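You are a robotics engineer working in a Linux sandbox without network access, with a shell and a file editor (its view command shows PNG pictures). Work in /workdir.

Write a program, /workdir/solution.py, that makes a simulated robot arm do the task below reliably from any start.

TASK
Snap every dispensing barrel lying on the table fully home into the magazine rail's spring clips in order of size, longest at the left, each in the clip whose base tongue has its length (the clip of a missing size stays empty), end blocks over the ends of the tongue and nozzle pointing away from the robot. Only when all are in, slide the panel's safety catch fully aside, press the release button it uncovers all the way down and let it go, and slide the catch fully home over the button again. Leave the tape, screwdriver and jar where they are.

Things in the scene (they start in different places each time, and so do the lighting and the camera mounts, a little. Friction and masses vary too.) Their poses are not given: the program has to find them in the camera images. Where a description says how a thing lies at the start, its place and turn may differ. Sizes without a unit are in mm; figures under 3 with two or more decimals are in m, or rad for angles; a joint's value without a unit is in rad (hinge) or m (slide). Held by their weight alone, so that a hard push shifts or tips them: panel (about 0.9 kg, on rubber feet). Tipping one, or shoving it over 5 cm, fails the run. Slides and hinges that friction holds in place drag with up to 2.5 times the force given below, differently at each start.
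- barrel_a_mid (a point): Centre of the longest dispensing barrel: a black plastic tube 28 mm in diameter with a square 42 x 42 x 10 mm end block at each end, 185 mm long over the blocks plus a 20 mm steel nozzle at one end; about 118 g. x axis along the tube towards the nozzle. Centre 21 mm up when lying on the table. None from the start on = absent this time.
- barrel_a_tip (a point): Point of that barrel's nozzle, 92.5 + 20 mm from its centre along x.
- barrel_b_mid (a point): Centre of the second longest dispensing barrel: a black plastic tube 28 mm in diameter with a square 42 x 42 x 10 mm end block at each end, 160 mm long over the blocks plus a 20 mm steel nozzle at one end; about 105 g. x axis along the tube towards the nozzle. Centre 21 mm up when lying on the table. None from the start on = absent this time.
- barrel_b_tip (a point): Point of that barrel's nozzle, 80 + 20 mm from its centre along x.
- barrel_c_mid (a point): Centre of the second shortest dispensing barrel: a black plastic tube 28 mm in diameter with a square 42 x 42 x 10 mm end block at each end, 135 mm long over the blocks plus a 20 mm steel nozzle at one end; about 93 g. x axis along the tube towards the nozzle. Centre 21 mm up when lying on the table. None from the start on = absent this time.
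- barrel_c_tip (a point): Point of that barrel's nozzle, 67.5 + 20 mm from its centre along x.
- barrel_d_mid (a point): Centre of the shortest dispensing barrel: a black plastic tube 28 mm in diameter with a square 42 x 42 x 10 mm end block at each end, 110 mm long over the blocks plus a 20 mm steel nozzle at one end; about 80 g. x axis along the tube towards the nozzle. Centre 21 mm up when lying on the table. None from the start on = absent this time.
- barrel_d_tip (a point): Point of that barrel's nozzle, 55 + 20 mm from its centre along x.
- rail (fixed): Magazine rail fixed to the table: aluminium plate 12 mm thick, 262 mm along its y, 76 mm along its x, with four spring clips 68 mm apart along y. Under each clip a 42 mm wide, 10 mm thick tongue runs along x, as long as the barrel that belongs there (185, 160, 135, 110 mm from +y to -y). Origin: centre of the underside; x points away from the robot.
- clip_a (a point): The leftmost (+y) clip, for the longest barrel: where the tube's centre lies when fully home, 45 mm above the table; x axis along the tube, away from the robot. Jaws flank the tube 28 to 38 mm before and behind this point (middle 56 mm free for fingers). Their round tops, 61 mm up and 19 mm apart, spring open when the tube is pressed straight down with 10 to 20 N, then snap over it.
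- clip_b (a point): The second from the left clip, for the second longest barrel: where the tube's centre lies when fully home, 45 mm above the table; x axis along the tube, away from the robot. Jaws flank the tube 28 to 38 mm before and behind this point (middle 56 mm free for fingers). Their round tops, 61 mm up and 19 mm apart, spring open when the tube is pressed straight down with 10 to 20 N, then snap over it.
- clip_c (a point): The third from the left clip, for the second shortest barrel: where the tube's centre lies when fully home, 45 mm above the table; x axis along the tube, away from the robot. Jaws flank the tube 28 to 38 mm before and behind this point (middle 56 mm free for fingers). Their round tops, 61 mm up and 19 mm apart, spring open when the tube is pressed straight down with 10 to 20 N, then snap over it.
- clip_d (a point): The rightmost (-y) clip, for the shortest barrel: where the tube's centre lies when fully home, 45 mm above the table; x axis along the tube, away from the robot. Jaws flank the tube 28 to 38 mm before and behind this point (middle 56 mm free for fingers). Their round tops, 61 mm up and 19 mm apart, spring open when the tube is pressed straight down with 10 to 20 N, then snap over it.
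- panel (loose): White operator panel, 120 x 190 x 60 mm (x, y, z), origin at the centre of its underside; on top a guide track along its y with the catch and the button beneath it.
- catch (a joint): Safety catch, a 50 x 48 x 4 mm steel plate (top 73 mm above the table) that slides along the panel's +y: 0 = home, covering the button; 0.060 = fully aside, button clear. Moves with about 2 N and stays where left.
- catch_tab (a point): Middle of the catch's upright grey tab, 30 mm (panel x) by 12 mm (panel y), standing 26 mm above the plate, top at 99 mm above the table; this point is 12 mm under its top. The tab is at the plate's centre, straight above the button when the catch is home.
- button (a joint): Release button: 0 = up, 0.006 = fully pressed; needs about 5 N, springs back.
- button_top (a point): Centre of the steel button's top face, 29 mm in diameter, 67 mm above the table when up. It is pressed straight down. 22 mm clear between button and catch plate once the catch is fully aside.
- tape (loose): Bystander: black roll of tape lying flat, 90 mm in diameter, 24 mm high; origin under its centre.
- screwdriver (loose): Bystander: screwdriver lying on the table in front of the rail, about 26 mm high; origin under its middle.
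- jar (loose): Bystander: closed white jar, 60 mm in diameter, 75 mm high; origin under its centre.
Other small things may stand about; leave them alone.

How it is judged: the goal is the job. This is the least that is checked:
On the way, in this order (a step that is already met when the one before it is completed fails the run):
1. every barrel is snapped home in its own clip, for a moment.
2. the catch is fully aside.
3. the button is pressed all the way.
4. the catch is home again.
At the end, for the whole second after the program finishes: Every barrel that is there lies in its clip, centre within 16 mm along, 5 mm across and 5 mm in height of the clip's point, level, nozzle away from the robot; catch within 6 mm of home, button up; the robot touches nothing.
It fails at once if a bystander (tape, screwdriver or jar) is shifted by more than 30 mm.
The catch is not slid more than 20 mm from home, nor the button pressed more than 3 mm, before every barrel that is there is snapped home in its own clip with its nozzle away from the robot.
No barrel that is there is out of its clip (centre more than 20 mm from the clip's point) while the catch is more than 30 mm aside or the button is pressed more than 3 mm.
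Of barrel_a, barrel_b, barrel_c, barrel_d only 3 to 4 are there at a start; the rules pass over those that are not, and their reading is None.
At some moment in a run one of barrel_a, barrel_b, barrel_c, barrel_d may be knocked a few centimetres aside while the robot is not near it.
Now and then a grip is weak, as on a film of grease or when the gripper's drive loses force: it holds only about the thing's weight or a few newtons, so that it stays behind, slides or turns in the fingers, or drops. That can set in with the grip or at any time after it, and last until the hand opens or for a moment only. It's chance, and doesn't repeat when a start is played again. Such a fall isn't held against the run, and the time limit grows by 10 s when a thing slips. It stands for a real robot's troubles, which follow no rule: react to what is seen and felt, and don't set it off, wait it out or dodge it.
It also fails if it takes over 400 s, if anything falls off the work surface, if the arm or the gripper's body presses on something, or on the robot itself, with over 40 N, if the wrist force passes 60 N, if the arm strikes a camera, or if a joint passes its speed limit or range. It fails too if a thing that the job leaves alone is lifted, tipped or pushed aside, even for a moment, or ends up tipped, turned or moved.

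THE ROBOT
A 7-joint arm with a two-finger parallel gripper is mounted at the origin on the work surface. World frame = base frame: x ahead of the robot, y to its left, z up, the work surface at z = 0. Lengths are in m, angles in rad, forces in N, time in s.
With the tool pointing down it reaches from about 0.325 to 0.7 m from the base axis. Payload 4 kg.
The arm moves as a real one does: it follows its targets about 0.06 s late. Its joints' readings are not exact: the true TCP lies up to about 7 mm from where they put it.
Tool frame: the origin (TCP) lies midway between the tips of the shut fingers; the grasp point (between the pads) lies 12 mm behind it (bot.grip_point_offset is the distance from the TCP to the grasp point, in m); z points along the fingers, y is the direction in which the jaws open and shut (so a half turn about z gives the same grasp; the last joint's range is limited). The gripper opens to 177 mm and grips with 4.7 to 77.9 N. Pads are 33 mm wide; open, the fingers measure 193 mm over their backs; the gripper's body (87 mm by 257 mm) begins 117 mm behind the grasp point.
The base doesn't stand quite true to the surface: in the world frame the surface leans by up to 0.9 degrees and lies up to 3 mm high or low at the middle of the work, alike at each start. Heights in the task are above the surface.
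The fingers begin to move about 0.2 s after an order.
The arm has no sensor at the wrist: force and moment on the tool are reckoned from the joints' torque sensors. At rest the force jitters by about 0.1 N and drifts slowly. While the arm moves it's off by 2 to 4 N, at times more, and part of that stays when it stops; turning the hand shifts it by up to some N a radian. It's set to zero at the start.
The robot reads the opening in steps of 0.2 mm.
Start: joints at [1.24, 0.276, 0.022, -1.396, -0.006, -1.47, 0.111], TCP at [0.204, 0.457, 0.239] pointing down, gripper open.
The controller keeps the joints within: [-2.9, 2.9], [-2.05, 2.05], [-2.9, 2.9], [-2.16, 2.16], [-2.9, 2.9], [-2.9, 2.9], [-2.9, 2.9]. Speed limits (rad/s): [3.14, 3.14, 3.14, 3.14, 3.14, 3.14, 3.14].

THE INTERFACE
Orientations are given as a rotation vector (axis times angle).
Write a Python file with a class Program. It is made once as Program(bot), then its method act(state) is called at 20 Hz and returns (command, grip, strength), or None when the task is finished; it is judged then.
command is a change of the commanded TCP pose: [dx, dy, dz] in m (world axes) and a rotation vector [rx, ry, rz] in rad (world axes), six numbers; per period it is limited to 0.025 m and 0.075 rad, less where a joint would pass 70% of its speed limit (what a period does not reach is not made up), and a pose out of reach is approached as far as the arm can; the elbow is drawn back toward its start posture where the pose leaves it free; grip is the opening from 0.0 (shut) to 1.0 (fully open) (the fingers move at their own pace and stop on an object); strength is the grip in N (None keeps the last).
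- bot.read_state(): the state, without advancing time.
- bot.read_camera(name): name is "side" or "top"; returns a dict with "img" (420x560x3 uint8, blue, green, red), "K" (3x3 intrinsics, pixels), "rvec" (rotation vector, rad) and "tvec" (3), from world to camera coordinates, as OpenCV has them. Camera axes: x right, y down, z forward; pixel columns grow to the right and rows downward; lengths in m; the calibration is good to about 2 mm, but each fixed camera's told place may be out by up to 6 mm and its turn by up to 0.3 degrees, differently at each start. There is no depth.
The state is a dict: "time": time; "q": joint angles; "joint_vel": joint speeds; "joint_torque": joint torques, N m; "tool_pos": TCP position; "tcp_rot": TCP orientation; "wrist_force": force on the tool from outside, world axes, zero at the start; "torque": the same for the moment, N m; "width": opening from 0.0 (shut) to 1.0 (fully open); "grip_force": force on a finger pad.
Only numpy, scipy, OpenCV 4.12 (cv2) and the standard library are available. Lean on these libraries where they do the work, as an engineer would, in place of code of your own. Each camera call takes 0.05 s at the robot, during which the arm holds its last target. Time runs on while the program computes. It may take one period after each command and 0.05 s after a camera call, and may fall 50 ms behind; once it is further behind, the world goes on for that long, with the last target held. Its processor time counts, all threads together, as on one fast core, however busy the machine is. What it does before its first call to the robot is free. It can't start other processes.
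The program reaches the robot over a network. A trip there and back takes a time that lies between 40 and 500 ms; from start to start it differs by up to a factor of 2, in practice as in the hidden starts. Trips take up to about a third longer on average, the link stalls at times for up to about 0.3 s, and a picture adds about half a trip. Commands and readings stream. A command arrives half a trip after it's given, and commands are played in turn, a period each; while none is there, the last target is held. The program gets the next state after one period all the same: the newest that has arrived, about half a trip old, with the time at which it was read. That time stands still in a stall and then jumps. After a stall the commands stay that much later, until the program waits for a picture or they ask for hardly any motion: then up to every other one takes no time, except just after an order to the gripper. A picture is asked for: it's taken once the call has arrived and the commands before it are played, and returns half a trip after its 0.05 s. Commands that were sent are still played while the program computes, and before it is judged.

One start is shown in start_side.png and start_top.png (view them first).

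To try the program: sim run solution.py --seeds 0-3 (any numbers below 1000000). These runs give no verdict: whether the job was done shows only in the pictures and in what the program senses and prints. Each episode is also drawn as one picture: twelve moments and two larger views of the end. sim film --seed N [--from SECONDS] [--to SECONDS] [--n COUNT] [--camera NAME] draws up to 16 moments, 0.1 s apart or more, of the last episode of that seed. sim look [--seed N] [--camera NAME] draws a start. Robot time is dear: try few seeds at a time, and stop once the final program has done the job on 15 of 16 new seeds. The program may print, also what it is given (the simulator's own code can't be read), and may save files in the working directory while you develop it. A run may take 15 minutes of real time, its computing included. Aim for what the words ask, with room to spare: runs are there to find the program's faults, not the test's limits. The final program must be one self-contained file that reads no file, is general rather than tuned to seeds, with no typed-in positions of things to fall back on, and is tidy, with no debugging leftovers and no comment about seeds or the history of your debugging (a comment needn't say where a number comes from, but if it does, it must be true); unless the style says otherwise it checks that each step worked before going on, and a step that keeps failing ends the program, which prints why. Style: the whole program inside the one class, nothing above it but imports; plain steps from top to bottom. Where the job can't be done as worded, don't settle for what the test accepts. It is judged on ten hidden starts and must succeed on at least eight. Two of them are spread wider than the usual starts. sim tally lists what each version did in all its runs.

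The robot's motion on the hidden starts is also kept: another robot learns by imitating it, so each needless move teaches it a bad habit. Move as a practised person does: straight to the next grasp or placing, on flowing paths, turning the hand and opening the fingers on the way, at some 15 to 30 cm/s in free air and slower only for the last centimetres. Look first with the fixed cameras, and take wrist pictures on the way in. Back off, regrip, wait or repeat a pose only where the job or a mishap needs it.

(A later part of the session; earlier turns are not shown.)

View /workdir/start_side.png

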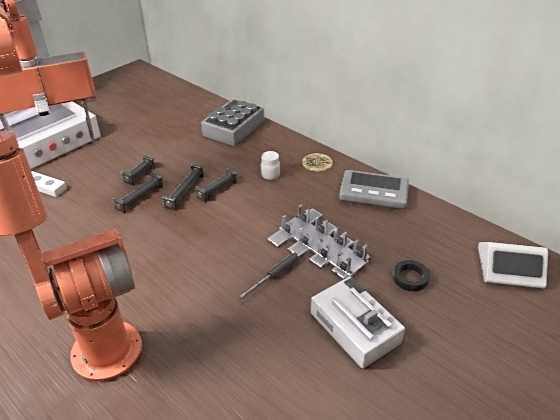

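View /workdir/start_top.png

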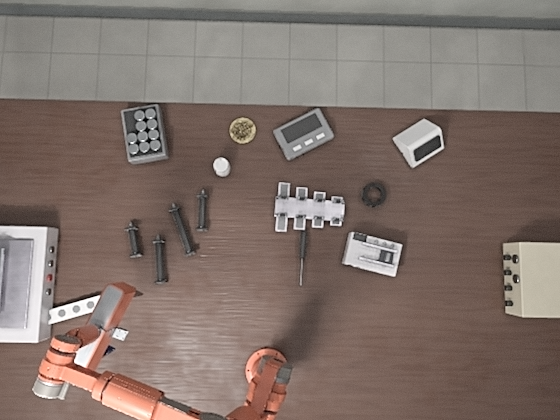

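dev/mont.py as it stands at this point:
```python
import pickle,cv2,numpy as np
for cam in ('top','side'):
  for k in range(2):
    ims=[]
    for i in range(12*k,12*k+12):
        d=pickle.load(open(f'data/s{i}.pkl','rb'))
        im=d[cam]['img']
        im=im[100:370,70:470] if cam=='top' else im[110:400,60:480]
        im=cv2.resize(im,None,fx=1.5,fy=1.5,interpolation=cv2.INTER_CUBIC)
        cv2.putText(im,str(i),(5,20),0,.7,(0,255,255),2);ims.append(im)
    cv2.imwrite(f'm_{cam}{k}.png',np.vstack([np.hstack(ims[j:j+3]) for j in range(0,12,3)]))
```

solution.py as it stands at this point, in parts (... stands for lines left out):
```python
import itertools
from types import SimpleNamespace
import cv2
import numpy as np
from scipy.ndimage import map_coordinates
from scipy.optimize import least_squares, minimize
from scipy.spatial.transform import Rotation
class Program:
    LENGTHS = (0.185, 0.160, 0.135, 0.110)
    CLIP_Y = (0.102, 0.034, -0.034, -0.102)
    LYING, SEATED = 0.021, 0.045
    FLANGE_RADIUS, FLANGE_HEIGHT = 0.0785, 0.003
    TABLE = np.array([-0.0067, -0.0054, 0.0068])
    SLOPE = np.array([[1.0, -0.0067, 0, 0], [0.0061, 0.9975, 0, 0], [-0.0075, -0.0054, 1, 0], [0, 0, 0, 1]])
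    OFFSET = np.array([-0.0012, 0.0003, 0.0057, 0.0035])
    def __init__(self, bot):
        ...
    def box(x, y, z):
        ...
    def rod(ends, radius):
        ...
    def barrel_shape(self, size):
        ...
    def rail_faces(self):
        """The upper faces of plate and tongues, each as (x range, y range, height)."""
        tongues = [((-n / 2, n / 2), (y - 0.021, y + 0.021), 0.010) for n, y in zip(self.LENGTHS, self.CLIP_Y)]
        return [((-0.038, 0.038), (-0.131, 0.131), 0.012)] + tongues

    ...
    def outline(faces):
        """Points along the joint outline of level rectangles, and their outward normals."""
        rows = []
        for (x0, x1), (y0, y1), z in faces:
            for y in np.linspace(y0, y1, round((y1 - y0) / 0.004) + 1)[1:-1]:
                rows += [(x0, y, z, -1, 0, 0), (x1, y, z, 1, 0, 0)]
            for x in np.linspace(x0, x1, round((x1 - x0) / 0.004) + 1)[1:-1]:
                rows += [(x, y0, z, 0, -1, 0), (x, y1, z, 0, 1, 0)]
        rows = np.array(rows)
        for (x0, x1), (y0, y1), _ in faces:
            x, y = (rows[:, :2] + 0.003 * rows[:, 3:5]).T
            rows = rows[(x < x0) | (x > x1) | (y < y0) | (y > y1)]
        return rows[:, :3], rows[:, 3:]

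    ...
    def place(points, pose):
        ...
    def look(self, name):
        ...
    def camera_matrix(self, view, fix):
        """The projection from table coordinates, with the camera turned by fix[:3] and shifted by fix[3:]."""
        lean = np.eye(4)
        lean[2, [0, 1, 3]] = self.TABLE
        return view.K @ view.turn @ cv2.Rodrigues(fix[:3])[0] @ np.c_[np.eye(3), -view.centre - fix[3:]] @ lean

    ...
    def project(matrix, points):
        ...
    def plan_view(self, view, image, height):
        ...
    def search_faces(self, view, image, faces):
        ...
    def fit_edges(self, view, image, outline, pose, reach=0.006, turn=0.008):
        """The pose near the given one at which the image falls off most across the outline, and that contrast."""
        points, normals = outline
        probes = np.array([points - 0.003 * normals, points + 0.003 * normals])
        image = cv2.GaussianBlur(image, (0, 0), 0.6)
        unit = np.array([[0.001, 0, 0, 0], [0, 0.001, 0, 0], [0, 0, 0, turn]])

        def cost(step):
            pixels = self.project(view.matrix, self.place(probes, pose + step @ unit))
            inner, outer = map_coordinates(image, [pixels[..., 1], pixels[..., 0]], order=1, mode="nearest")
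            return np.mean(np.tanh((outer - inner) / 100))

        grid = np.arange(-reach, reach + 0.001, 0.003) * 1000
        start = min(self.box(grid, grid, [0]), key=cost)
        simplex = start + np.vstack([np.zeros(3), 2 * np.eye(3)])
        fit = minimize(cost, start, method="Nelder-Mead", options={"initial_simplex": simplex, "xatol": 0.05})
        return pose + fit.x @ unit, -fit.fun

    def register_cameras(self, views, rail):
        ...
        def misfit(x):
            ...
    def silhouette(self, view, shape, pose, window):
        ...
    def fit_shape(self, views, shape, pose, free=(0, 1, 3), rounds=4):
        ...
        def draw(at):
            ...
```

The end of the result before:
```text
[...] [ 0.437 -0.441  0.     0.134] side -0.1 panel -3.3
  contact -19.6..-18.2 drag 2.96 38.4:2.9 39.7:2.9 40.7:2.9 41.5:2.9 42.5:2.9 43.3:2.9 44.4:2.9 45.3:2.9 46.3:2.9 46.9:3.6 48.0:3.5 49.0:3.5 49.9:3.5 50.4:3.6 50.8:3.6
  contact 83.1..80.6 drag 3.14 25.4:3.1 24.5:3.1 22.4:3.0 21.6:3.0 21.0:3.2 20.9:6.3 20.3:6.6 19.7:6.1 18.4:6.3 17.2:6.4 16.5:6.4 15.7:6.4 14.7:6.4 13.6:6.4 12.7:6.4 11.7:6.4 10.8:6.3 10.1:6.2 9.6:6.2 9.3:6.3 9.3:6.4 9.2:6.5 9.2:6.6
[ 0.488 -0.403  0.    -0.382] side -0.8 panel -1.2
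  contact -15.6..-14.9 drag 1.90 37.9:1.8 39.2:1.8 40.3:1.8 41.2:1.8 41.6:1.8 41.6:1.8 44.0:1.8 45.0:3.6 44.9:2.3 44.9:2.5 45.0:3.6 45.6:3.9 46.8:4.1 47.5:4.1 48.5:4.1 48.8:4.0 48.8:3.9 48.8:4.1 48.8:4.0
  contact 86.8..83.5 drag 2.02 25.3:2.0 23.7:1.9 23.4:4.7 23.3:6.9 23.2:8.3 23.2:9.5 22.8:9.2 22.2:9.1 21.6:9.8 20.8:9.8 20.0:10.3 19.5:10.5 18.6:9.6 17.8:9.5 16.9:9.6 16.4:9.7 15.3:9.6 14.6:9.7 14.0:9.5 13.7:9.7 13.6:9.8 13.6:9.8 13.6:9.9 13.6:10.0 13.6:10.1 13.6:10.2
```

```bash
cd /workdir; cat > solution.py <<'E'
import itertools
from types import SimpleNamespace

import cv2
import numpy as np
from scipy.ndimage import map_coordinates
from scipy.optimize import least_squares, minimize
from scipy.spatial.transform import Rotation


class Program:
    """Snaps the barrels into the rail, then works the panel's catch and button.

    A pose is (x, y, height above the table, yaw), with a pitch added for a barrel.
    Barrels are known by their size: 0 is the longest, 3 the shortest.
    """

    class Stop(Exception):
        """A step keeps failing, or the job cannot go on."""

    # The things.
    LENGTHS = (0.185, 0.160, 0.135, 0.110)
    CLIP_Y = (0.102, 0.034, -0.034, -0.102)
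    TUBE_RADIUS = 0.014
    LYING, SEATED = 0.021, 0.045  # height of a barrel's centre on the table and in its clip
    CATCH_Y, CATCH_TRAVEL = -0.045, 0.060
    BUTTON_DOWN = 0.061

    # The robot and its calibration.
    FULL_OPENING = 0.177
    FLANGE_RADIUS, FLANGE_HEIGHT = 0.0785, 0.003
    TABLE = (-0.0067, -0.0054, 0.0068)  # the surface in the world frame: z = a x + b y + c
    ARM_GAIN = np.array([[1, -0.0067, 0, 0], [0.0061, 0.9975, 0, 0], [-0.0075, -0.0054, 1, 0], [0, 0, 0, 1]])
    ARM_OFFSET = np.array([-0.0012, 0.0003, 0.0057, 0.0035])  # arm's reading = ARM_GAIN @ pose + ARM_OFFSET

    # How the hand is used.
    PERIOD = 0.05
    FAST, NEAR, CREEP, TURN = 0.26, 0.12, 0.008, 1.1  # m/s, and rad/s for the turn
    TRAVEL = 0.11  # height of the fingertips between places
    GRIP_DEPTH = 0.013  # fingertips below the centre of a held tube
    GRIP_FORCE = 20.0
    OPENING = 0.052
    TAB_REACH = 0.016  # from the middle of the shut fingers to the middle of the tab they push

    def __init__(self, bot):
        self.bot = bot
        self.camera_fix = {"top": np.zeros(6), "side": np.zeros(6)}
        self.clutter = {}  # per camera, the pixels of dark things that are no barrels
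        self.rail = None
        self.barrels = {}  # size -> pose where it was last seen or put
        self.seated = set()
        self.state = self.goal = None
        self.opening = self.FULL_OPENING
        self.felt = []
        self.steps = self.job()

    def act(self, state):
        self.state = state
        self.felt.append((self.tool(), state["wrist_force"][2], self.pad_force()))
        try:
            return next(self.steps, None)
        except self.Stop as reason:
            print("Stopped:", reason)
            return None

    # ------------------------------------------------------------------ the job

    def job(self):
        yield np.zeros(6), 1.0, self.GRIP_FORCE  # the arm settles on its commanded pose meanwhile
        self.study_scene()
        self.goal = self.home = self.tool(self.bot.read_state())

        for _ in range(3):
            yield from self.load_barrels()
            yield from self.go_above(self.beside(self.catch, -self.TAB_REACH - 0.014, 0.125), opening=0.0)
            if self.all_in_clips(self.look("top")):
                break
            yield from self.look_from_afar()
        else:
            raise self.Stop("the barrels are not all in their clips")

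        yield from self.slide_catch(+1)
        yield from self.press_button()
        yield from self.slide_catch(-1)
        yield from self.move((self.beside(self.catch, self.TAB_REACH + 0.012, 0.085), 0.08),
                             (self.beside(self.catch, self.TAB_REACH + 0.020, 0.15), self.FAST))
        print("Done:", len(self.seated), "barrels snapped in, button pressed, catch home")

    def load_barrels(self):
        tries = dict.fromkeys(range(4), 0)
        while set(self.barrels) - self.seated:
            size = min(set(self.barrels) - self.seated)
            tries[size] += 1
            if tries[size] > 6:
                raise self.Stop(f"barrel {'abcd'[size]} would not go into its clip")

            if self.rests_on_clip(size):
                if not (yield from self.push_home(size)):
                    yield from self.look_from_afar()
                continue

            yield from self.go_above(self.at(self.barrels[size], self.TRAVEL), self.OPENING)
            if self.barrels[size][2] == self.LYING and size in self.track_barrels(self.look("side")):
                yield from self.look_from_afar()
                continue
            yield from self.pick_and_place(size)

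    def pick_and_place(self, size):
        """One try at taking the barrel to its clip; afterwards self.barrels says where it should be."""
        name, barrel, clip = "abcd"[size], self.barrels[size], self.clip(size)
        grasp, self.opening, awkward = self.plan_grasp(size)
        if abs(grasp[3] - np.arctan2(grasp[1], grasp[0])) > 2.7:
            raise self.Stop(f"barrel {name} points at the robot, and the wrist cannot turn it round")

        above = self.at(grasp, max(self.TRAVEL, grasp[2] + 0.05))
        legs = [(above, self.FAST), (self.at(grasp, grasp[2] + 0.04), 0.18), (grasp, 0.012 if awkward else 0.09)]
        if not (yield from self.move(*legs, unless=lambda: self.pad_force() > 3)):
            print(f"A finger met something beside barrel {name}")
            yield from self.move((self.at(self.tool(), self.tool()[2] + 0.001), self.NEAR))
            if self.goal[2] > barrel[2] - 0.004:
                yield from self.look_from_afar()
                return
        depth = barrel[2] - self.goal[2]
        self.opening = 0.0
        yield from self.hold(0.35)

        def lost():
            return self.width() < 0.022

        self.felt.clear()
        legs = [(above, 0.2), (self.at(clip, above[2]), self.FAST)]
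        if (yield from self.press_into_clip(size, legs, depth, lost, awkward)) and self.snap_felt(depth):
            self.seated.add(size)
        dropped, where = lost(), self.tool()
        self.opening = self.OPENING
        yield from self.hold(0.25)

        if dropped and size not in self.seated:
            print(f"Barrel {name} slipped out of the fingers")
            if np.linalg.norm(where[:2] - barrel[:2]) > 0.05:
                yield from self.look_from_afar()
        else:
            self.barrels[size] = np.r_[clip, 0.0]

    def press_into_clip(self, size, legs, depth, lost, careful=False):
        """Follow the legs, then press the tube, whose centre is depth above the fingertips, down to its seat."""
        def tube_at(height):
            return self.at(self.clip(size), height - depth)

        def trouble():
            return lost() or self.state["wrist_force"][2] > 28

        def seat_felt():
            return self.state["wrist_force"][2] > 6 and self.tool()[2] + depth < self.SEATED + 0.007

        legs = legs + [(tube_at(0.082), self.NEAR), (tube_at(self.SEATED + (0.006 if careful else -0.002)), 0.032)]
        if not (yield from self.move(*legs, unless=trouble)):
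            if not lost():
                yield from self.move((self.at(self.tool(), self.tool()[2] + 0.001), self.NEAR))
            return False
        return (yield from self.feel_for(seat_felt, tube_at(self.SEATED - 0.007)))

    def snap_felt(self, depth):
        """Whether the push rose as the tube passed the jaws' tops and fell again behind them."""
        heights = np.array([pose[2] + depth for pose, _, _ in self.felt])
        forces = np.array([force for _, force, _ in self.felt])
        start = np.argmax(heights)
        heights, forces = heights[start:], forces[start:]
        spreading = forces[(heights > 0.054) & (heights < 0.070)]
        if not len(spreading):
            return False
        behind = forces[heights <= 0.054]
        return len(behind) > 0 and spreading.max() > 5 and spreading.max() - behind.min() > 5.5

    def push_home(self, size):
        """Press a barrel that lies on or in its clip home with the shut fingertips, which needs no grip."""
        print(f"Pressing barrel {'abcd'[size]} home with the fingertips")
        yield from self.go_above(self.at(self.clip(size), self.TRAVEL), opening=0.0)
        yield from self.wait_for(lambda: self.width() < 0.003, 1.5)
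        home = yield from self.press_into_clip(size, [], -self.TUBE_RADIUS, lambda: False)
        if home:
            self.seated.add(size)
            self.barrels[size] = np.r_[self.clip(size), 0.0]
        return home

    def look_from_afar(self):
        """Take the arm out of both cameras' way and find the barrels again."""
        print("Standing back to look for the barrels")
        yield from self.go_above(self.home, self.OPENING)
        top, side = self.look("top"), self.look("side")
        self.seated -= {size for size in self.seated if self.out_of_clip(top, size)}
        missing = self.track_barrels(top, side)
        if missing:
            raise self.Stop(f"barrel {'abcd'[min(missing)]} cannot be found")

    def slide_catch(self, way):
        """Push the tab along the panel's y (way is +1 or -1) with the shut fingers until the catch meets its stop.

        The fingers sink along the tab all the while: their friction then holds the panel down on its feet.
        """
        tab = self.catch

        def pushed(distance):
            return self.beside(tab, way * (distance - self.TAB_REACH), max(0.093 - 0.21 * distance, 0.077))

        def first_touch():
            for (before, _, _), (pose, _, force) in zip(self.felt, self.felt[1:]):
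                if force > 0.4:
                    free, touching = (way * self.seen_from(tab, p)[1] + self.TAB_REACH for p in (before, pose))
                    return free + min((touching - free) / 2, 0.001)
            return None

        distance, speed, touch = -0.014, 0.0, None
        if self.goal[2] < 0.1:
            yield from self.move((self.at(self.goal, 0.118), self.NEAR), (self.at(pushed(distance), 0.118), 0.2),
                                 (pushed(distance), 0.08))
        else:
            yield from self.move((pushed(distance), 0.08))

        self.felt.clear()
        while touch is None or distance < touch + self.CATCH_TRAVEL:
            touch = first_touch()
            if touch is None and distance > 0.03:
                raise self.Stop("the fingers did not meet the catch's tab")
            if self.pad_force() > 20:
                raise self.Stop("the catch is blocked")
            wanted = 0.03 if touch is None else np.clip(5 * (touch + self.CATCH_TRAVEL - distance), 0.012, 0.06)
            speed = min(speed + 0.01, wanted)
            distance += speed * self.PERIOD
            yield self.command(pushed(distance))

        drag = np.median([force for _, _, force in self.felt if force > 0.4])
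        if not (yield from self.feel_for(lambda: self.pad_force() > 1.25 * drag + 0.6, pushed(distance + 0.015))):
            raise self.Stop("the catch did not reach its stop")
        self.catch = self.beside(tab, self.seen_from(tab, self.goal)[1] + way * self.TAB_REACH, 0.0)

    def press_button(self):
        def over_button(height):
            return self.beside(self.catch, -self.CATCH_TRAVEL, height)

        def bottomed():
            return self.pad_force() > 8 and self.tool()[2] < self.BUTTON_DOWN + 0.003

        def blocked():
            return self.pad_force() > 12 and self.tool()[2] > self.BUTTON_DOWN + 0.003

        legs = [(over_button(0.084), self.NEAR), (over_button(0.074), 0.05), (over_button(self.BUTTON_DOWN - 0.0005), 0.018)]
        reached = yield from self.move(*legs, unless=blocked)
        if not (reached and (yield from self.feel_for(bottomed, over_button(self.BUTTON_DOWN - 0.004)))):
            yield from self.move((over_button(self.TRAVEL), self.NEAR))
            raise self.Stop("the button did not go all the way down")

    # ------------------------------------------------------------------ places

    @staticmethod
    def at(pose, height):
        return np.array([pose[0], pose[1], height, pose[3]])

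    def beside(self, pose, offset, height):
        """The pose moved along its own y and put at the given height."""
        return np.r_[self.place([0, offset, 0], pose[:4])[:2], height, pose[3]]

    def seen_from(self, pose, points):
        """Points in the level frame of the pose."""
        return self.place(np.asarray(points)[..., :3] - pose[:3], (0, 0, 0, -pose[3]))

    def clip(self, size):
        return self.beside(self.rail, self.CLIP_Y[size], self.SEATED)

    def rests_on_clip(self, size):
        """Whether the barrel lies along its own clip, with its end blocks clear of the jaws and over the tongue."""
        barrel, clip = self.barrels[size], self.clip(size)
        along, across, _ = self.seen_from(clip, barrel)
        return abs(along) < (0.005 if size == 3 else 0.008) and abs(across) < 0.006 and abs(barrel[3] - clip[3]) < 0.1

    def plan_grasp(self, size):
        """Hand pose and opening that keep the fingers off the neighbours, and whether the grasp needs care."""
        barrel = self.barrels[size]
        tips = barrel[2] - self.GRIP_DEPTH
        things = [self.obstacles] if tips < 0.03 else [np.empty((0, 3))]
        for other, pose in self.barrels.items():
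            if other != size and pose[2] + 0.021 > tips:
                half = self.LENGTHS[other] / 2
                tube = self.box(np.linspace(-half, half, 30), (-self.TUBE_RADIUS, self.TUBE_RADIUS), [0])
                things.append(self.place(np.vstack([tube, *self.barrel_shape(other)]), pose))
        along, across, _ = self.seen_from(barrel, np.vstack(things)).T
        gaps = [np.min(side * across[(abs(along) < 0.021) & (side * across > 0.01)], initial=1.0) - self.TUBE_RADIUS
                for side in (1, -1)]
        left, right = np.clip((np.array(gaps) - 0.009) / 2, 0.003, self.OPENING / 2 - self.TUBE_RADIUS)
        awkward = min(left, right) < 0.006 or barrel[2] != self.LYING
        return self.beside(barrel, (left - right) / 2, tips), 2 * self.TUBE_RADIUS + left + right, awkward

    # ------------------------------------------------------------------ moving and feeling

    def tool(self, state=None):
        state = state or self.state
        turn = Rotation.from_rotvec(state["tcp_rot"]).as_matrix()
        reading = np.r_[state["tool_pos"], np.arctan2(turn[1, 0], turn[0, 0])]
        return np.linalg.solve(self.ARM_GAIN, reading - self.ARM_OFFSET)

    def width(self):
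        return self.state["width"] * self.FULL_OPENING

    def pad_force(self):
        """The push on fingers that hold nothing; the robot reports the mean of the two."""
        return 2 * self.state["grip_force"]

    def command(self, pose):
        change = self.ARM_GAIN @ (pose - self.goal)
        self.goal = np.array(pose)
        return np.r_[change[:3], 0, 0, change[3]], self.opening / self.FULL_OPENING, self.GRIP_FORCE

    def move(self, *legs, unless=lambda: False):
        """One smooth motion through legs of (pose, speed), with rounded corners; False if it was broken off."""
        poses, times = [self.goal], [0.0]
        for pose, speed in legs:
            change = pose - poses[-1]
            times.append(times[-1] + max(np.linalg.norm(change[:3]) / speed, abs(change[3]) / self.TURN, 1e-6))
            poses.append(pose)
        window = np.hanning(10)[1:-1]
        ticks = np.arange(2 - len(window), np.ceil(times[-1] / self.PERIOD) + len(window)) * self.PERIOD
        path = [np.convolve(np.interp(ticks, times, axis), window / window.sum(), "valid") for axis in np.array(poses).T]
        for pose in np.array(path).T:
            if unless():
                return False
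            yield self.command(pose)
        return True

    def go_above(self, pose, opening):
        """Rise clear of everything and travel to the pose, setting the fingers on the way."""
        def set_fingers():
            if self.goal[2] > 0.095:
                self.opening = opening
            return False

        clear = max(self.goal[2], min(pose[2], 0.125))
        yield from self.move((self.at(self.goal, clear), 0.2), (pose, self.FAST), unless=set_fingers)

    def hold(self, seconds):
        yield from self.wait_for(lambda: False, seconds)

    def wait_for(self, condition, seconds):
        for _ in range(round(seconds / self.PERIOD)):
            if condition():
                return True
            yield self.command(self.goal)
        return condition()

    def feel_for(self, contact, limit):
        """Wait for the readings to show the contact; if they don't, creep on towards the limit until they do."""
        if (yield from self.wait_for(contact, 0.6)):
            return True
        if not (yield from self.move((limit, self.CREEP), unless=contact)):
            return True
        return (yield from self.wait_for(contact, 0.8))

    # ------------------------------------------------------------------ finding the things

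    def study_scene(self):
        top, side = self.look("top"), self.look("side")

        rail = self.search_faces(top, top.neutral, self.rail_faces())
        rail, contrast = self.fit_edges(top, top.light, self.outline(self.rail_faces()), rail)
        if contrast < 0.3:
            raise self.Stop("the rail cannot be found")
        self.rail = self.register_cameras((top, side), rail)

        lid = [((-0.060, 0.060), (-0.095, 0.095), 0.060)]
        plate = [((-0.0215, 0.0215), (-0.024, 0.024), 0.073)]  # the dark part of the catch between the tracks
        panel = self.search_faces(top, top.neutral * top.light, lid)
        panel, _ = self.fit_edges(top, top.light, self.outline(lid), panel, reach=0.009)
        self.catch, contrast = self.fit_edges(top, -top.light, self.outline(plate),
                                              self.beside(panel, self.CATCH_Y, 0.0), turn=0)
        if contrast < 0.3:
            raise self.Stop("the panel's catch cannot be found")

        for view in (top, side):
            self.mark_dark(view)
        scores = {}
        for size, pose, score in self.sightings(top, range(4)):
            score = (score + self.fit_barrel([side], size, pose)[1]) / 2
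            if score > scores.get(size, 0.78):
                self.barrels[size], scores[size] = pose, score
        if len(self.barrels) < 3:
            raise self.Stop("fewer than three barrels can be found")

        for view in (top, side):
            self.clutter[view.name] = (view.dark > 0.35) & ~self.covered(view, self.barrels, 4) & ~view.robot
        plan, cells = self.plan_view(top, top.neutral * ~self.covered(top, self.barrels, 3) * ~top.robot, 0.015)
        self.obstacles = cells[plan > 0.7]

    def track_barrels(self, view, second=None):
        """Bring the loose barrels' poses up to date and return the sizes that were not found.

        With a second view, barrels that lie on top of something are found too.
        """
        lost = set()
        for size in set(self.barrels) - self.seated:
            pose = self.barrels[size]
            self.ignore_all_but(view, {size})
            if self.share_visible(view, size, pose) > 0.5:
                seen, score = self.fit_barrel([view], size, pose)
                moved = np.linalg.norm(seen[:2] - pose[:2]) > 0.008 or abs(seen[3] - pose[3]) > 0.08
                if score < 0.7 or moved or second:
                    lost.add(size)
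            elif second:
                lost.add(size)
        if not lost:
            return lost

        self.ignore_all_but(view, lost)
        for size, pose, score in sorted(self.sightings(view, lost), key=lambda sighting: -sighting[2]):
            if size in lost and score > (0.55 if second else 0.78):
                if second:
                    self.ignore_all_but(second, {size})
                    pose = self.fit_height(view, second, size, pose)
                self.barrels[size] = pose
                lost.remove(size)
        return lost

    def out_of_clip(self, view, size):
        """Whether the view shows that the barrel is not in its clip."""
        clip = np.r_[self.clip(size), 0.0]
        self.ignore_all_but(view, {size})
        if self.share_visible(view, size, clip) < 0.6:
            return False
        seen, score = self.fit_barrel([view], size, clip)
        along, across, _ = self.seen_from(clip, seen)
        return score < 0.55 or abs(along) > 0.013 or abs(across) > 0.007

    def all_in_clips(self, view):
        return not any(self.out_of_clip(view, size) for size in self.barrels)

    def sightings(self, view, sizes):
        """(size, pose, score) for each of the most barrel-like dark bars in the view."""
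        sizes = sorted(sizes)
        dark, cells = self.plan_view(view, view.dark * view.usable, self.LYING)
        usable, _ = self.plan_view(view, view.usable.astype(np.float32), self.LYING)
        bars = cv2.morphologyEx(dark, cv2.MORPH_TOPHAT, cv2.getStructuringElement(cv2.MORPH_ELLIPSE, (15, 15)))
        patch = self.box(*[np.arange(-23, 24) * 0.005] * 2, [0]).reshape(47, 47, 3)
        guesses = list(itertools.product(sizes, np.radians(np.arange(-90, 90, 10))))
        responses = []
        for size, yaw in guesses:
            along, across, _ = abs(self.seen_from((0, 0, 0, yaw), patch)).transpose(2, 0, 1)
            kernel = (along < self.LENGTHS[size] / 2 + 0.005) * (1.5 * (across < 0.012) - 0.5 * (across < 0.026))
            responses.append(cv2.filter2D(bars - 0.3 * usable, -1, kernel) / np.sqrt(self.LENGTHS[size]))
        best, which = np.max(responses, axis=0), np.argmax(responses, axis=0)

        found = []
        for _ in range(len(sizes) + 3):
            cell = np.unravel_index(np.argmax(best), best.shape)
            size, yaw = guesses[which[cell]]
            guess = np.r_[cells[cell], yaw, 0.0]
            along, across, _ = abs(self.seen_from(guess, cells)).transpose(2, 0, 1)
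            best[(along < self.LENGTHS[size] / 2 + 0.03) & (across < 0.025)] = -np.inf

            fits = [(size, *self.fit_barrel([view], size, guess)) for size in sizes]
            size, pose, score = max(fits, key=lambda fit: fit[2])
            turned, turned_score = self.fit_barrel([view], size, pose - [0, 0, 0, np.copysign(np.pi, pose[3]), 0])
            if view.name == "side":  # it hardly shows the nozzle, so the barrel keeps the way it pointed
                keep = np.cos(pose[3] - self.barrels[size][3]) > 0
            else:
                keep = score + 0.015 * np.cos(pose[3]) > turned_score
            found.append((size, pose, score) if keep else (size, turned, turned_score))
        return found

    def fit_height(self, top, side, size, pose):
        """Slide the barrel along the top camera's line of sight, and tilt it, until the side view agrees."""
        ray = (top.centre - pose[:3]) / (top.centre[2] - pose[2])
        if self.fit_barrel([side], size, pose, free=())[1] > 0.7:
            return pose
        guesses = [np.r_[pose[:3] + ray * rise, pose[3], pitch]
                   for rise in np.arange(0, 0.07, 0.007) for pitch in (-0.4, -0.2, 0, 0.2, 0.4)]
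        guess = max(guesses, key=lambda guess: self.fit_barrel([side], size, guess, free=())[1])
        raised, _ = self.fit_barrel([top, side], size, guess, free=range(5))
        return raised if raised[2] > self.LYING + 0.005 else pose

    def fit_barrel(self, views, size, pose, free=(0, 1, 3)):
        """Refine the free parts of the pose; also returns how well the barrel's silhouette then matches, up to 1."""
        shape, pose = self.barrel_shape(size), np.array(pose)
        windows = [self.window(view, shape, pose) for view in views]
        seen = np.concatenate([view.dark[window].ravel() for view, window in zip(views, windows)])
        usable = np.concatenate([view.usable[window].ravel() for view, window in zip(views, windows)])

        def draw(at):
            return np.concatenate([self.silhouette(v, shape, at, w).ravel() for v, w in zip(views, windows)])

        drawn = draw(pose)
        nudges = np.diag([0.001, 0.001, 0.001, 0.015, 0.015])[list(free)]
        for _ in range(5 if free else 0):
            near = usable & (drawn > 0.02)
            columns = np.array([draw(pose + nudge) - drawn for nudge in nudges] + [drawn, np.ones_like(drawn)]).T
            *step, gain, _ = np.linalg.lstsq(columns[near], seen[near], rcond=None)[0]
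            pose += np.clip(np.array(step) / max(gain, 0.5), -6, 6) @ nudges
            drawn = draw(pose)
        near = usable & (drawn > 0.02)
        if near.sum() < 30 or seen[near].std() < 0.05:
            return pose, 0.0
        return pose, np.corrcoef(drawn[near], seen[near])[0, 1]

    def search_faces(self, view, image, faces):
        """The rough pose at which the faces stand out best from their surroundings."""
        plan, cells = self.plan_view(view, image, faces[0][2])
        best, pose = -np.inf, None
        for yaw in np.radians(np.arange(-60, 61, 6)):
            inside = np.zeros((67, 67), np.float32)
            for x, y, z in faces:
                corners = self.place(self.box(x, y, [z]), (0, 0, 0, yaw))[:, 1::-1] / 0.005 + 33
                cv2.fillConvexPoly(inside, cv2.convexHull(np.int32(corners * 16)), 1, shift=4)
            around = cv2.dilate(inside, np.ones((7, 7))) - inside
            response = cv2.filter2D(plan, -1, inside / inside.sum() - around / around.sum())
            _, score, _, (col, row) = cv2.minMaxLoc(response)
            if score > best:
                best, pose = score, np.r_[cells[row, col, :2], 0, yaw]
        return pose

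    def fit_edges(self, view, image, outline, pose, reach=0.006, turn=0.008):
        """The pose near the given one at which the image falls off most across the outline, and that contrast."""
        points, normals = outline
        probes = np.array([points - 0.003 * normals, points + 0.003 * normals])
        image = cv2.GaussianBlur(image, (0, 0), 0.6)
        unit = np.array([[0.001, 0, 0, 0], [0, 0.001, 0, 0], [0, 0, 0, turn]])

        def cost(step):
            pixels = self.project(view.matrix, self.place(probes, pose + step @ unit))
            inner, outer = map_coordinates(image, [pixels[..., 1], pixels[..., 0]], order=1, mode="nearest")
            return np.mean(np.tanh((outer - inner) / 100))

        grid = np.arange(-reach, reach + 0.001, 0.003) * 1000
        start = min(self.box(grid, grid, [0]), key=cost)
        simplex = start + np.vstack([np.zeros(3), 2 * np.eye(3)])
        fit = minimize(cost, start, method="Nelder-Mead", options={"initial_simplex": simplex, "xatol": 0.05})
        return pose + fit.x @ unit, -fit.fun

    def register_cameras(self, views, rail):
        """Correct both cameras so that the robot's foot lies at the origin and they agree on the rail's pose."""
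        origin = np.array([[0, 0, self.FLANGE_HEIGHT]])
        ends = np.array([[0, 0.1, 0.011], [0, -0.1, 0.011]])
        visible_rim = {"top": (-50, 135), "side": (-225, 10)}
        seen = []
        for view in views:
            angles = np.radians(np.arange(*visible_rim[view.name], 3))
            normals = np.c_[np.cos(angles), np.sin(angles), 0 * angles]
            rim = (origin + self.FLANGE_RADIUS * normals, normals)
            flange, _ = self.fit_edges(view, view.red, rim, np.zeros(4), reach=0.018, turn=0)
            pose, _ = self.fit_edges(view, view.light, self.outline(self.rail_faces()), rail, reach=0.024)
            seen.append(self.project(view.matrix, np.vstack([self.place(origin, flange), self.place(ends, pose)])))

        def misfit(x):
            marks = np.vstack([origin, self.place(ends, (x[12], x[13], 0, x[14]))])
            errors = [(self.project(self.camera_matrix(view, fix), marks) - pixels) / 0.2
                      for view, fix, pixels in zip(views, x[:12].reshape(2, 6), seen)]
            return np.r_[np.ravel(errors), x[:12] / np.tile(np.repeat([0.002, 0.003], 3), 2)]

        x = least_squares(misfit, np.r_[np.zeros(12), rail[[0, 1, 3]]]).x
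        for view, fix in zip(views, x[:12].reshape(2, 6)):
            self.camera_fix[view.name] = fix
            view.matrix = self.camera_matrix(view, fix)
        return np.array([x[12], x[13], 0, x[14]])

    # ------------------------------------------------------------------ pictures

    def look(self, name):
        """A picture, with maps that tell the reddish table from grey things and from the orange arm."""
        shot = self.bot.read_camera(name)
        image = shot["img"].astype(np.float32)
        light = cv2.cvtColor(image, cv2.COLOR_BGR2GRAY)
        colour = image[..., 2] - image[..., 1]
        redness = colour / (cv2.GaussianBlur(light, (0, 0), 1.4) + (5 if name == "top" else 40))
        turn = cv2.Rodrigues(np.asarray(shot["rvec"], float))[0]
        view = SimpleNamespace(name=name, K=shot["K"], turn=turn, centre=-turn.T @ np.ravel(shot["tvec"]),
                               light=light, red=image[..., 2].copy(), redness=redness)
        view.matrix = self.camera_matrix(view, self.camera_fix[name])

        view.table_light, view.table_redness, table_colour = (
            np.median(self.plan_view(view, channel, 0.0)[0]) for channel in (light, redness, colour))
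        view.neutral = np.clip(1 - redness / view.table_redness, 0, 1)
        orange = (redness > 1.7 * view.table_redness) & (colour > 1.7 * table_colour)
        orange = cv2.morphologyEx(orange.astype(np.uint8), cv2.MORPH_OPEN, np.ones((3, 3)))
        view.robot = cv2.dilate(cv2.morphologyEx(orange, cv2.MORPH_CLOSE, np.ones((21, 21))), np.ones((7, 7))) > 0
        view.robot |= self.mask(view, self.hand_shape(), self.tool(self.bot.read_state()), 2)
        if self.rail is not None:
            self.mark_dark(view)
        return view

    def mark_dark(self, view):
        """Map what may be a barrel: what is greyer than the table about it, except the rail's bright metal."""
        nearby = cv2.medianBlur(np.clip(view.redness * 400, 0, 255).astype(np.uint8), 61) / np.float32(400)
        nearby = np.clip(nearby, 0.7 * view.table_redness, 1.3 * view.table_redness)
        grey = np.clip(1 - view.redness / nearby, 0, 1)
        rail = self.mask(view, [self.box(x, y, (0, z)) for x, y, z in self.rail_faces()], self.rail, 1)
        bright = np.clip((view.light / view.table_light - 0.95) / 0.4, 0, 1) * rail
        view.dark = np.clip(grey - cv2.GaussianBlur(bright, (0, 0), 1.2), 0, 1).astype(np.float32)
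        view.usable = ~view.robot

    def ignore_all_but(self, view, sizes):
        """Leave the robot, the clutter and the other barrels out of the fits in this view."""
        view.usable = ~(view.robot | self.clutter[view.name] | self.covered(view, set(self.barrels) - sizes, 1))

    def covered(self, view, sizes, margin):
        pixels = np.zeros(view.light.shape, bool)
        for size in sizes:
            pixels |= self.mask(view, self.barrel_shape(size), self.barrels[size], margin)
        return pixels

    def share_visible(self, view, size, pose):
        pixels = self.mask(view, self.barrel_shape(size), pose, 0)
        return (pixels & view.usable).sum() / max(pixels.sum(), 1)

    def mask(self, view, shape, pose, margin):
        """The pixels that the shape covers, and so many more around them."""
        pixels = np.zeros(view.light.shape, np.uint8)
        window = self.window(view, shape, pose)
        pixels[window] = self.silhouette(view, shape, pose, window) > 0.4
        return cv2.dilate(pixels, np.ones((2 * margin + 1, 2 * margin + 1))) > 0

    def window(self, view, shape, pose):
        """The rows and columns of the picture around the shape."""
        pixels = self.project(view.matrix, self.place(np.vstack(shape), pose))
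        limit = np.array(view.light.shape[::-1])
        low = np.clip(pixels.min(0).astype(int) - 12, 0, limit - 2)
        high = np.clip(pixels.max(0).astype(int) + 13, low + 2, limit)
        return slice(low[1], high[1]), slice(low[0], high[0])

    def silhouette(self, view, shape, pose, window):
        """The shape within the window, as soft-edged as the camera's colours are."""
        rows, cols = window
        size = (cols.stop - cols.start, rows.stop - rows.start)
        fine = np.zeros((4 * size[1], 4 * size[0]), np.uint8)
        for part in shape:
            pixels = self.project(view.matrix, self.place(part, pose)) - (cols.start, rows.start)
            cv2.fillConvexPoly(fine, cv2.convexHull(np.int32((pixels * 4 + 1.5) * 16)), 255, shift=4)
        return cv2.GaussianBlur(cv2.resize(fine, size, interpolation=cv2.INTER_AREA) / np.float32(255), (0, 0), 1.2)

    def plan_view(self, view, image, height):
        """The image redrawn as a map of the arm's work area at 5 mm a cell, and the cells' places."""
        x, y = np.meshgrid(np.arange(0.15, 0.88, 0.005), np.arange(-0.70, 0.70, 0.005), indexing="ij")
        cells = np.dstack([x, y, np.full_like(x, height)])
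        return cv2.remap(image, self.project(view.matrix, cells).astype(np.float32), None, cv2.INTER_LINEAR), cells

    def camera_matrix(self, view, fix):
        """The projection from table coordinates, with the camera turned by fix[:3] and shifted by fix[3:]."""
        lean = np.eye(4)
        lean[2, [0, 1, 3]] = self.TABLE
        return view.K @ view.turn @ cv2.Rodrigues(fix[:3])[0] @ np.c_[np.eye(3), -view.centre - fix[3:]] @ lean

    @staticmethod
    def project(matrix, points):
        pixels = points @ matrix[:, :3].T + matrix[:, 3]
        return pixels[..., :2] / pixels[..., 2:]

    # ------------------------------------------------------------------ shapes, as lists of convex parts

    def barrel_shape(self, size):
        half, side = self.LENGTHS[size] / 2, (-0.021, 0.021)
        return [self.rod((-half, half), self.TUBE_RADIUS), self.rod((half, half + 0.02), 0.005),
                self.box((-half, 0.01 - half), side, side), self.box((half - 0.01, half), side, side)]

    def hand_shape(self):
        fingers = [self.box((-0.017, 0.017), (side * self.opening / 2, side * (self.opening / 2 + 0.01)), (0, 0.13))
                   for side in (1, -1)]
        return fingers + [self.box((-0.044, 0.044), (-0.129, 0.129), (0.128, 0.24)),
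                          self.box((-0.10, -0.04), (-0.025, 0.025), (0.12, 0.18))]

    def rail_faces(self):
        """The upper faces of plate and tongues, each as (x range, y range, height)."""
        tongues = [((-n / 2, n / 2), (y - 0.021, y + 0.021), 0.010) for n, y in zip(self.LENGTHS, self.CLIP_Y)]
        return [((-0.038, 0.038), (-0.131, 0.131), 0.012)] + tongues

    @staticmethod
    def outline(faces):
        """Points along the joint outline of level rectangles, and their outward normals."""
        rows = []
        for (x0, x1), (y0, y1), z in faces:
            for y in np.linspace(y0, y1, round((y1 - y0) / 0.004) + 1)[1:-1]:
                rows += [(x0, y, z, -1, 0, 0), (x1, y, z, 1, 0, 0)]
            for x in np.linspace(x0, x1, round((x1 - x0) / 0.004) + 1)[1:-1]:
                rows += [(x, y0, z, 0, -1, 0), (x, y1, z, 0, 1, 0)]
        rows = np.array(rows)
        for (x0, x1), (y0, y1), _ in faces:
            x, y = (rows[:, :2] + 0.003 * rows[:, 3:5]).T
            rows = rows[(x < x0) | (x > x1) | (y < y0) | (y > y1)]
        return rows[:, :3], rows[:, 3:]

    @staticmethod
    def box(x, y, z):
        return np.array(list(itertools.product(x, y, z)))

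    @staticmethod
    def rod(ends, radius):
        angles = np.arange(12) * np.pi / 6
        return np.array([(x, radius * np.cos(a), radius * np.sin(a)) for x in ends for a in angles])

    @staticmethod
    def place(points, pose):
        """A thing's own points in table coordinates."""
        pitch = pose[4] if len(pose) > 4 else 0.0
        c, s, cp, sp = np.cos(pose[3]), np.sin(pose[3]), np.cos(pitch), np.sin(pitch)
        return np.asarray(points) @ np.array([[c * cp, s * cp, sp], [-s, c, 0], [-c * sp, -s * sp, cp]]) + pose[:3]
E
cat > dev/off.py <<'E'
import sys;sys.path.insert(0,'.')
from solution import *
import pickle,time
np.set_printoptions(precision=3,suppress=True,linewidth=200)
class Bot:
    def __init__(s,d):s.d=d
    def read_camera(s,n):return s.d[n]
    def read_state(s):return s.d['st']
if __name__=='__main__':
  for i in range(24):
    p=Program(Bot(pickle.load(open(f'data/s{i}.pkl','rb'))));t=time.time();p.study_scene();t=time.time()-t
    T,S=p.look('top'),p.look('side')
    sg=[(z,round(float(s+p.fit_barrel([S],z,q)[1])/2,2)) for z,q,s in p.sightings(T,range(4))]
    sc=[]
    for z,q in sorted(p.barrels.items()):
        p.ignore_all_but(S,{z});a,b=p.fit_barrel([S],z,q);sc.append('%.2f/%.0f/%.2f'%(b,np.linalg.norm((a-q)[:2])*1e3,(a-q)[3]))
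    print(i,'%.2f'%t,sg,[round(float(q[3]),1) for q in p.barrels.values()],sc,[(round(p.plan_grasp(z)[1]*1e3)) for z in p.barrels],p.track_barrels(S))
E
python3 dev/off.py
```

```text
0 2.83 [(0, 0.85), (1, 0.88), (2, 0.91), (3, 0.88), (3, 0.73), (1, 0.49), (0, 0.72)] [0.1, 0.0, -0.3, 0.2] ['0.76/1/-0.00', '0.81/2/0.01', '0.86/2/0.00', '0.80/2/-0.02'] [52, 52, 52, 52] set()
1 2.83 [(0, 0.93), (1, 0.94), (2, 0.93), (3, 0.9), (3, 0.76), (0, 0.43), (0, 0.54)] [0.2, 0.1, 0.4, 0.1] ['0.91/4/0.03', '0.93/4/0.01', '0.91/4/0.03', '0.86/4/0.04'] [52, 52, 52, 52] set()
2 3.06 [(0, 0.94), (1, 0.93), (2, 0.94), (3, 0.93), (2, 0.62), (0, 0.41), (2, 0.52)] [0.4, 0.2, 0.1, 0.1] ['0.92/4/0.00', '0.89/5/0.00', '0.92/5/-0.00', '0.91/5/-0.01'] [52, 52, 52, 52] set()
3 3.94 [(0, 0.95), (1, 0.93), (2, 0.94), (3, 0.91), (3, 0.75), (2, 0.48), (0, 0.3)] [-0.3, 0.2, 0.3, 0.1] ['0.94/1/0.01', '0.91/1/0.01', '0.92/1/0.02', '0.86/4/-0.00'] [52, 52, 52, 52] set()
4 3.56 [(0, 0.94), (1, 0.93), (2, 0.93), (0, 0.73), (0, 0.41), (3, 0.36), (2, 0.57)] [0.2, 0.2, 0.1] ['0.93/5/0.01', '0.91/3/0.02', '0.90/5/-0.01'] [52, 52, 52] set()
5 3.51 [(0, 0.92), (1, 0.93), (2, 0.94), (3, 0.94), (3, 0.78), (1, 0.44), (0, 0.28)] [0.2, -0.1, -0.2, -0.2] ['0.88/5/0.02', '0.90/3/-0.02', '0.90/3/-0.02', '0.89/6/-0.02'] [52, 52, 52, 52] set()
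6 3.44 [(0, 0.93), (2, 0.91), (3, 0.92), (2, 0.51), (3, 0.75), (3, 0.66), (0, 0.33)] [0.5, 0.5, -0.2] ['0.91/4/0.00', '0.90/3/0.02', '0.89/4/0.01'] [52, 52, 52] set()
7 2.68 [(0, 0.95), (1, 0.95), (2, 0.94), (3, 0.93), (3, 0.75), (3, 0.49), (3, 0.49)] [-0.1, -0.1, 0.7, 0.4] ['0.93/3/0.01', '0.92/3/-0.00', '0.91/5/0.01', '0.90/2/0.01'] [52, 52, 52, 52] set()
8 2.73 [(0, 0.95), (1, 0.96), (2, 0.93), (3, 0.93), (3, 0.77), (2, 0.51), (0, 0.38)] [0.0, 0.5, 0.3, 0.1] ['0.93/3/-0.00', '0.93/3/0.01', '0.89/2/0.02', '0.90/2/-0.00'] [52, 51, 52, 52] set()
9 2.44 [(0, 0.92), (1, 0.94), (2, 0.93), (3, 0.93), (2, 0.72), (1, 0.42), (0, 0.27)] [0.0, 0.1, 0.4, -0.1] ['0.90/6/0.01', '0.90/4/0.02', '0.90/5/0.01', '0.91/6/-0.02'] [52, 52, 52, 52] set()
10 2.37 [(0, 0.93), (1, 0.93), (2, 0.93), (3, 0.9), (3, 0.75), (1, 0.39), (3, 0.6)] [-0.0, 0.3, 0.3, 0.6] ['0.92/4/-0.01', '0.90/4/0.01', '0.90/5/-0.01', '0.85/8/0.00'] [52, 52, 52, 52] set()
11 2.62 [(0, 0.92), (1, 0.93), (2, 0.92), (3, 0.92), (3, 0.75), (0, 0.44), (3, 0.61)] [0.3, 0.4, 0.3, -0.1] ['0.88/5/0.00', '0.90/5/0.01', '0.87/4/0.00', '0.91/6/-0.04'] [52, 52, 51, 52] set()
12 2.32 [(0, 0.77), (1, 0.89), (0, 0.89), (3, 0.82), (1, 0.46), (3, 0.6), (0, 0.57)] [0.2, 0.4, 0.8] ['0.83/2/0.03', '0.84/2/0.02', '0.74/7/0.02'] [51, 52, 52] set()
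13 2.31 [(0, 0.91), (1, 0.92), (3, 0.91), (2, 0.89), (0, 0.58), (3, 0.49), (1, 0.48)] [0.1, 0.0, 0.1, 0.0] ['0.89/2/0.01', '0.88/2/0.02', '0.86/1/-0.00', '0.88/2/0.01'] [52, 52, 52, 52] set()
14 2.31 [(0, 0.89), (1, 0.89), (2, 0.88), (3, 0.92), (3, 0.57), (2, 0.47), (3, 0.59)] [-0.1, 0.0, -0.2, 0.3] ['0.86/0/0.02', '0.85/3/-0.00', '0.84/3/0.00', '0.89/3/-0.01'] [52, 52, 52, 52] set()
15 2.34 [(0, 0.92), (1, 0.9), (2, 0.9), (3, 0.91), (0, 0.72), (1, 0.46), (3, 0.42)] [0.1, 0.8, 0.1, 0.3] ['0.87/3/0.03', '0.86/4/0.03', '0.85/1/0.02', '0.85/3/0.05'] [52, 52, 52, 52] set()
16 2.42 [(1, 0.92), (0, 0.91), (2, 0.91), (3, 0.89), (2, 0.72), (0, 0.31), (1, 0.4)] [0.1, 0.1, 0.0, 0.1] ['0.88/2/0.00', '0.88/2/0.01', '0.86/3/0.02', '0.84/4/-0.02'] [52, 52, 52, 52] set()
17 2.33 [(0, 0.93), (1, 0.94), (3, 0.91), (2, 0.88), (3, 0.72), (1, 0.64), (0, 0.46)] [-0.1, -0.3, 0.0, 0.3] ['0.91/1/-0.00', '0.92/2/-0.01', '0.83/2/0.02', '0.86/2/-0.02'] [52, 52, 52, 52] set()
18 2.32 [(1, 0.93), (0, 0.89), (2, 0.92), (3, 0.91), (3, 0.73), (0, 0.4), (0, 0.27)] [-0.0, 0.6, 0.1, -0.0] ['0.85/6/0.01', '0.90/4/-0.01', '0.87/5/0.00', '0.87/5/0.03'] [52, 52, 52, 52] set()
19 2.27 [(2, 0.89), (0, 0.91), (3, 0.91), (0, 0.72), (1, 0.46), (3, 0.62), (0, 0.24)] [0.1, 0.3, -0.0] ['0.86/4/0.01', '0.83/5/0.04', '0.90/2/0.02'] [52, 52, 52] set()
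20 2.28 [(0, 0.94), (2, 0.93), (1, 0.94), (3, 0.93), (0, 0.71), (1, 0.39), (3, 0.52)] [-0.2, -0.2, 0.3, -0.1] ['0.91/2/0.00', '0.91/5/0.01', '0.93/2/-0.03', '0.90/1/-0.01'] [52, 52, 52, 52] set()
21 2.26 [(0, 0.92), (1, 0.92), (2, 0.94), (3, 0.94), (3, 0.75), (3, 0.55), (0, 0.45)] [0.4, -0.0, -0.3, -0.2] ['0.88/3/0.03', '0.91/1/0.02', '0.93/4/0.00', '0.93/3/-0.00'] [52, 52, 52, 52] set()
22 2.31 [(0, 0.92), (1, 0.91), (2, 0.93), (3, 0.93), (0, 0.74), (0, 0.45), (0, 0.42)] [0.1, -0.0, -0.1, 0.3] ['0.86/5/-0.00', '0.86/2/-0.04', '0.90/3/-0.00', '0.90/4/0.02'] [52, 52, 52, 52] set()
23 2.39 [(0, 0.93), (1, 0.93), (2, 0.9), (3, 0.89), (3, 0.75), (2, 0.58), (0, 0.43)] [0.0, 0.0, 0.0, 0.5] ['0.92/3/0.01', '0.90/4/0.00', '0.86/7/0.03', '0.85/5/0.03'] [52, 52, 50, 52] set()
```

```bash
cd /workdir; cat > dev/n.py <<'E'
from off import *
import cProfile,pstats
p=Program(Bot(pickle.load(open(f'data/s1.pkl','rb'))));cProfile.run('p.study_scene()','/tmp/pr');pstats.Stats('/tmp/pr').sort_stats('cumtime').print_stats(22)
for i in range(24):
    p=Program(Bot(pickle.load(open(f'data/s{i}.pkl','rb'))));p.study_scene()
    T,S=p.look('top'),p.look('side');o=[]
    for z,q,s in p.sightings(T,range(4)):
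        s2=p.fit_barrel([S],z,q)[1]
        if s<.7:continue
        bs=p.barrel_shape
        p.barrel_shape=lambda z:[p.rod((-.05,.05),.012),p.rod((.05,.16),.004)]
        r=max(p.fit_barrel([T],0,np.r_[p.place([d*(p.LENGTHS[z]/2-.05),0,0],q),q[3]+(d>0)*np.pi,0])[1] for d in(1,-1));p.barrel_shape=bs
        real=z in p.barrels and np.allclose(p.barrels[z],q)
        o.append('%s%d %.2f %.2f %.2f'%(' ' if real else '*',z,s,s2,r))
    print(i,' |'.join(o))
E
python3 dev/n.py
```

```text
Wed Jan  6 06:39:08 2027    /tmp/pr

         137161 function calls (137109 primitive calls) in 2.726 seconds

   Ordered by: cumulative time
   List reduced from 341 to 22 due to restriction <22>

   ncalls  tottime  percall  cumtime  percall filename:lineno(function)
        1    0.000    0.000    2.725    2.725 {built-in method builtins.exec}
        1    0.000    0.000    2.725    2.725 <string>:1(<module>)
        1    0.003    0.003    2.725    2.725 /workdir/solution.py:359(study_scene)
        1    0.018    0.018    1.851    1.851 /workdir/solution.py:434(sightings)
      114    1.642    0.014    1.642    0.014 {filter2D}
        2    0.004    0.002    0.510    0.255 /workdir/solution.py:501(search_faces)
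       42    0.020    0.000    0.292    0.007 /workdir/solution.py:478(fit_barrel)
        8    0.270    0.034    0.270    0.034 {method 'argmax' of 'numpy.ndarray' objects}
        7    0.001    0.000    0.216    0.031 /workdir/solution.py:517(fit_edges)
      882    0.006    0.000    0.215    0.000 /workdir/solution.py:485(draw)
      898    0.050    0.000    0.213    0.000 /workdir/solution.py:625(silhouette)
        1    0.000    0.000    0.195    0.195 /workdir/solution.py:535(register_cameras)
     1484    0.027    0.000    0.189    0.000 /workdir/solution.py:524(cost)
     2404    0.147    0.000    0.147    0.000 {method 'reduce' of 'numpy.ufunc' objects}
        7    0.001    0.000    0.132    0.019 {built-in method builtins.min}
     5410    0.086    0.000    0.101    0.000 /workdir/solution.py:694(place)


0  0 0.96 0.75 0.72 | 1 0.95 0.81 0.73 | 2 0.95 0.86 0.72 | 3 0.96 0.80 0.75 |*3 0.84 0.62 0.94 |*0 0.82 0.61 0.94
1  0 0.95 0.91 0.75 | 1 0.96 0.93 0.71 | 2 0.96 0.91 0.71 | 3 0.95 0.85 0.77 |*3 0.86 0.67 0.96
2  0 0.96 0.92 0.73 | 1 0.97 0.89 0.70 | 2 0.96 0.92 0.74 | 3 0.95 0.91 0.75 |*2 0.81 0.43 0.95
3  0 0.97 0.94 0.77 | 1 0.94 0.91 0.73 | 2 0.95 0.92 0.73 | 3 0.96 0.86 0.74 |*3 0.85 0.64 0.96
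4  0 0.97 0.91 0.75 | 1 0.96 0.91 0.72 | 2 0.96 0.90 0.75 |*0 0.80 0.66 0.92
5  0 0.96 0.88 0.74 | 1 0.97 0.90 0.71 | 2 0.98 0.90 0.73 | 3 0.98 0.89 0.73 |*3 0.85 0.71 0.95
6  0 0.96 0.90 0.76 | 2 0.96 0.87 0.74 | 3 0.95 0.89 0.75 |*3 0.84 0.66 0.95 |*3 0.73 0.60 0.55
7  0 0.98 0.93 0.73 | 1 0.98 0.92 0.71 | 2 0.97 0.91 0.68 | 3 0.96 0.90 0.72 |*3 0.84 0.66 0.96
8  0 0.96 0.93 0.73 | 1 0.98 0.93 0.69 | 2 0.97 0.89 0.72 | 3 0.96 0.90 0.73 |*3 0.86 0.68 0.97
9  0 0.94 0.90 0.74 | 1 0.97 0.90 0.73 | 2 0.97 0.90 0.74 | 3 0.95 0.91 0.74 |*2 0.79 0.64 0.95
10  0 0.95 0.92 0.74 | 1 0.96 0.90 0.73 | 2 0.97 0.90 0.70 | 3 0.95 0.85 0.73 |*3 0.86 0.64 0.96
11  0 0.96 0.89 0.76 | 1 0.96 0.90 0.71 | 2 0.96 0.87 0.72 | 3 0.93 0.91 0.77 |*3 0.82 0.68 0.95
12 *0 0.86 0.69 0.83 | 1 0.95 0.84 0.71 | 0 0.94 0.83 0.72 | 3 0.92 0.72 0.78
13  0 0.94 0.89 0.79 | 1 0.96 0.88 0.72 | 3 0.93 0.88 0.77 | 2 0.92 0.86 0.73 |*0 0.82 0.34 0.94
14  0 0.96 0.83 0.74 | 1 0.93 0.85 0.76 | 2 0.96 0.81 0.73 | 3 0.95 0.89 0.75 |*3 0.83 0.31 0.95
15  0 0.97 0.87 0.73 | 1 0.95 0.86 0.73 | 2 0.95 0.85 0.73 | 3 0.96 0.85 0.73 |*0 0.80 0.65 0.95
16  1 0.97 0.88 0.72 | 0 0.95 0.88 0.75 | 2 0.96 0.86 0.71 | 3 0.95 0.84 0.77 |*2 0.81 0.63 0.93
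17  0 0.95 0.91 0.75 | 1 0.97 0.92 0.75 | 3 0.95 0.86 0.75 | 2 0.95 0.82 0.72 |*3 0.82 0.61 0.96
18  1 0.96 0.90 0.72 | 0 0.94 0.85 0.73 | 2 0.98 0.87 0.73 | 3 0.96 0.87 0.75 |*3 0.81 0.65 0.95
19  2 0.96 0.83 0.70 | 0 0.95 0.86 0.77 | 3 0.92 0.90 0.74 |*0 0.78 0.65 0.93
20  0 0.96 0.91 0.76 | 2 0.94 0.93 0.73 | 1 0.97 0.91 0.73 | 3 0.96 0.90 0.76 |*0 0.80 0.63 0.93
21  0 0.96 0.88 0.73 | 1 0.94 0.91 0.71 | 2 0.96 0.93 0.73 | 3 0.95 0.93 0.77 |*3 0.84 0.66 0.95
22  0 0.97 0.86 0.73 | 1 0.97 0.86 0.69 | 2 0.97 0.90 0.74 | 3 0.97 0.90 0.76 |*0 0.82 0.66 0.92
23  0 0.96 0.91 0.77 | 1 0.96 0.90 0.73 | 2 0.96 0.85 0.74 | 3 0.93 0.85 0.79 |*3 0.82 0.69 0.95
```

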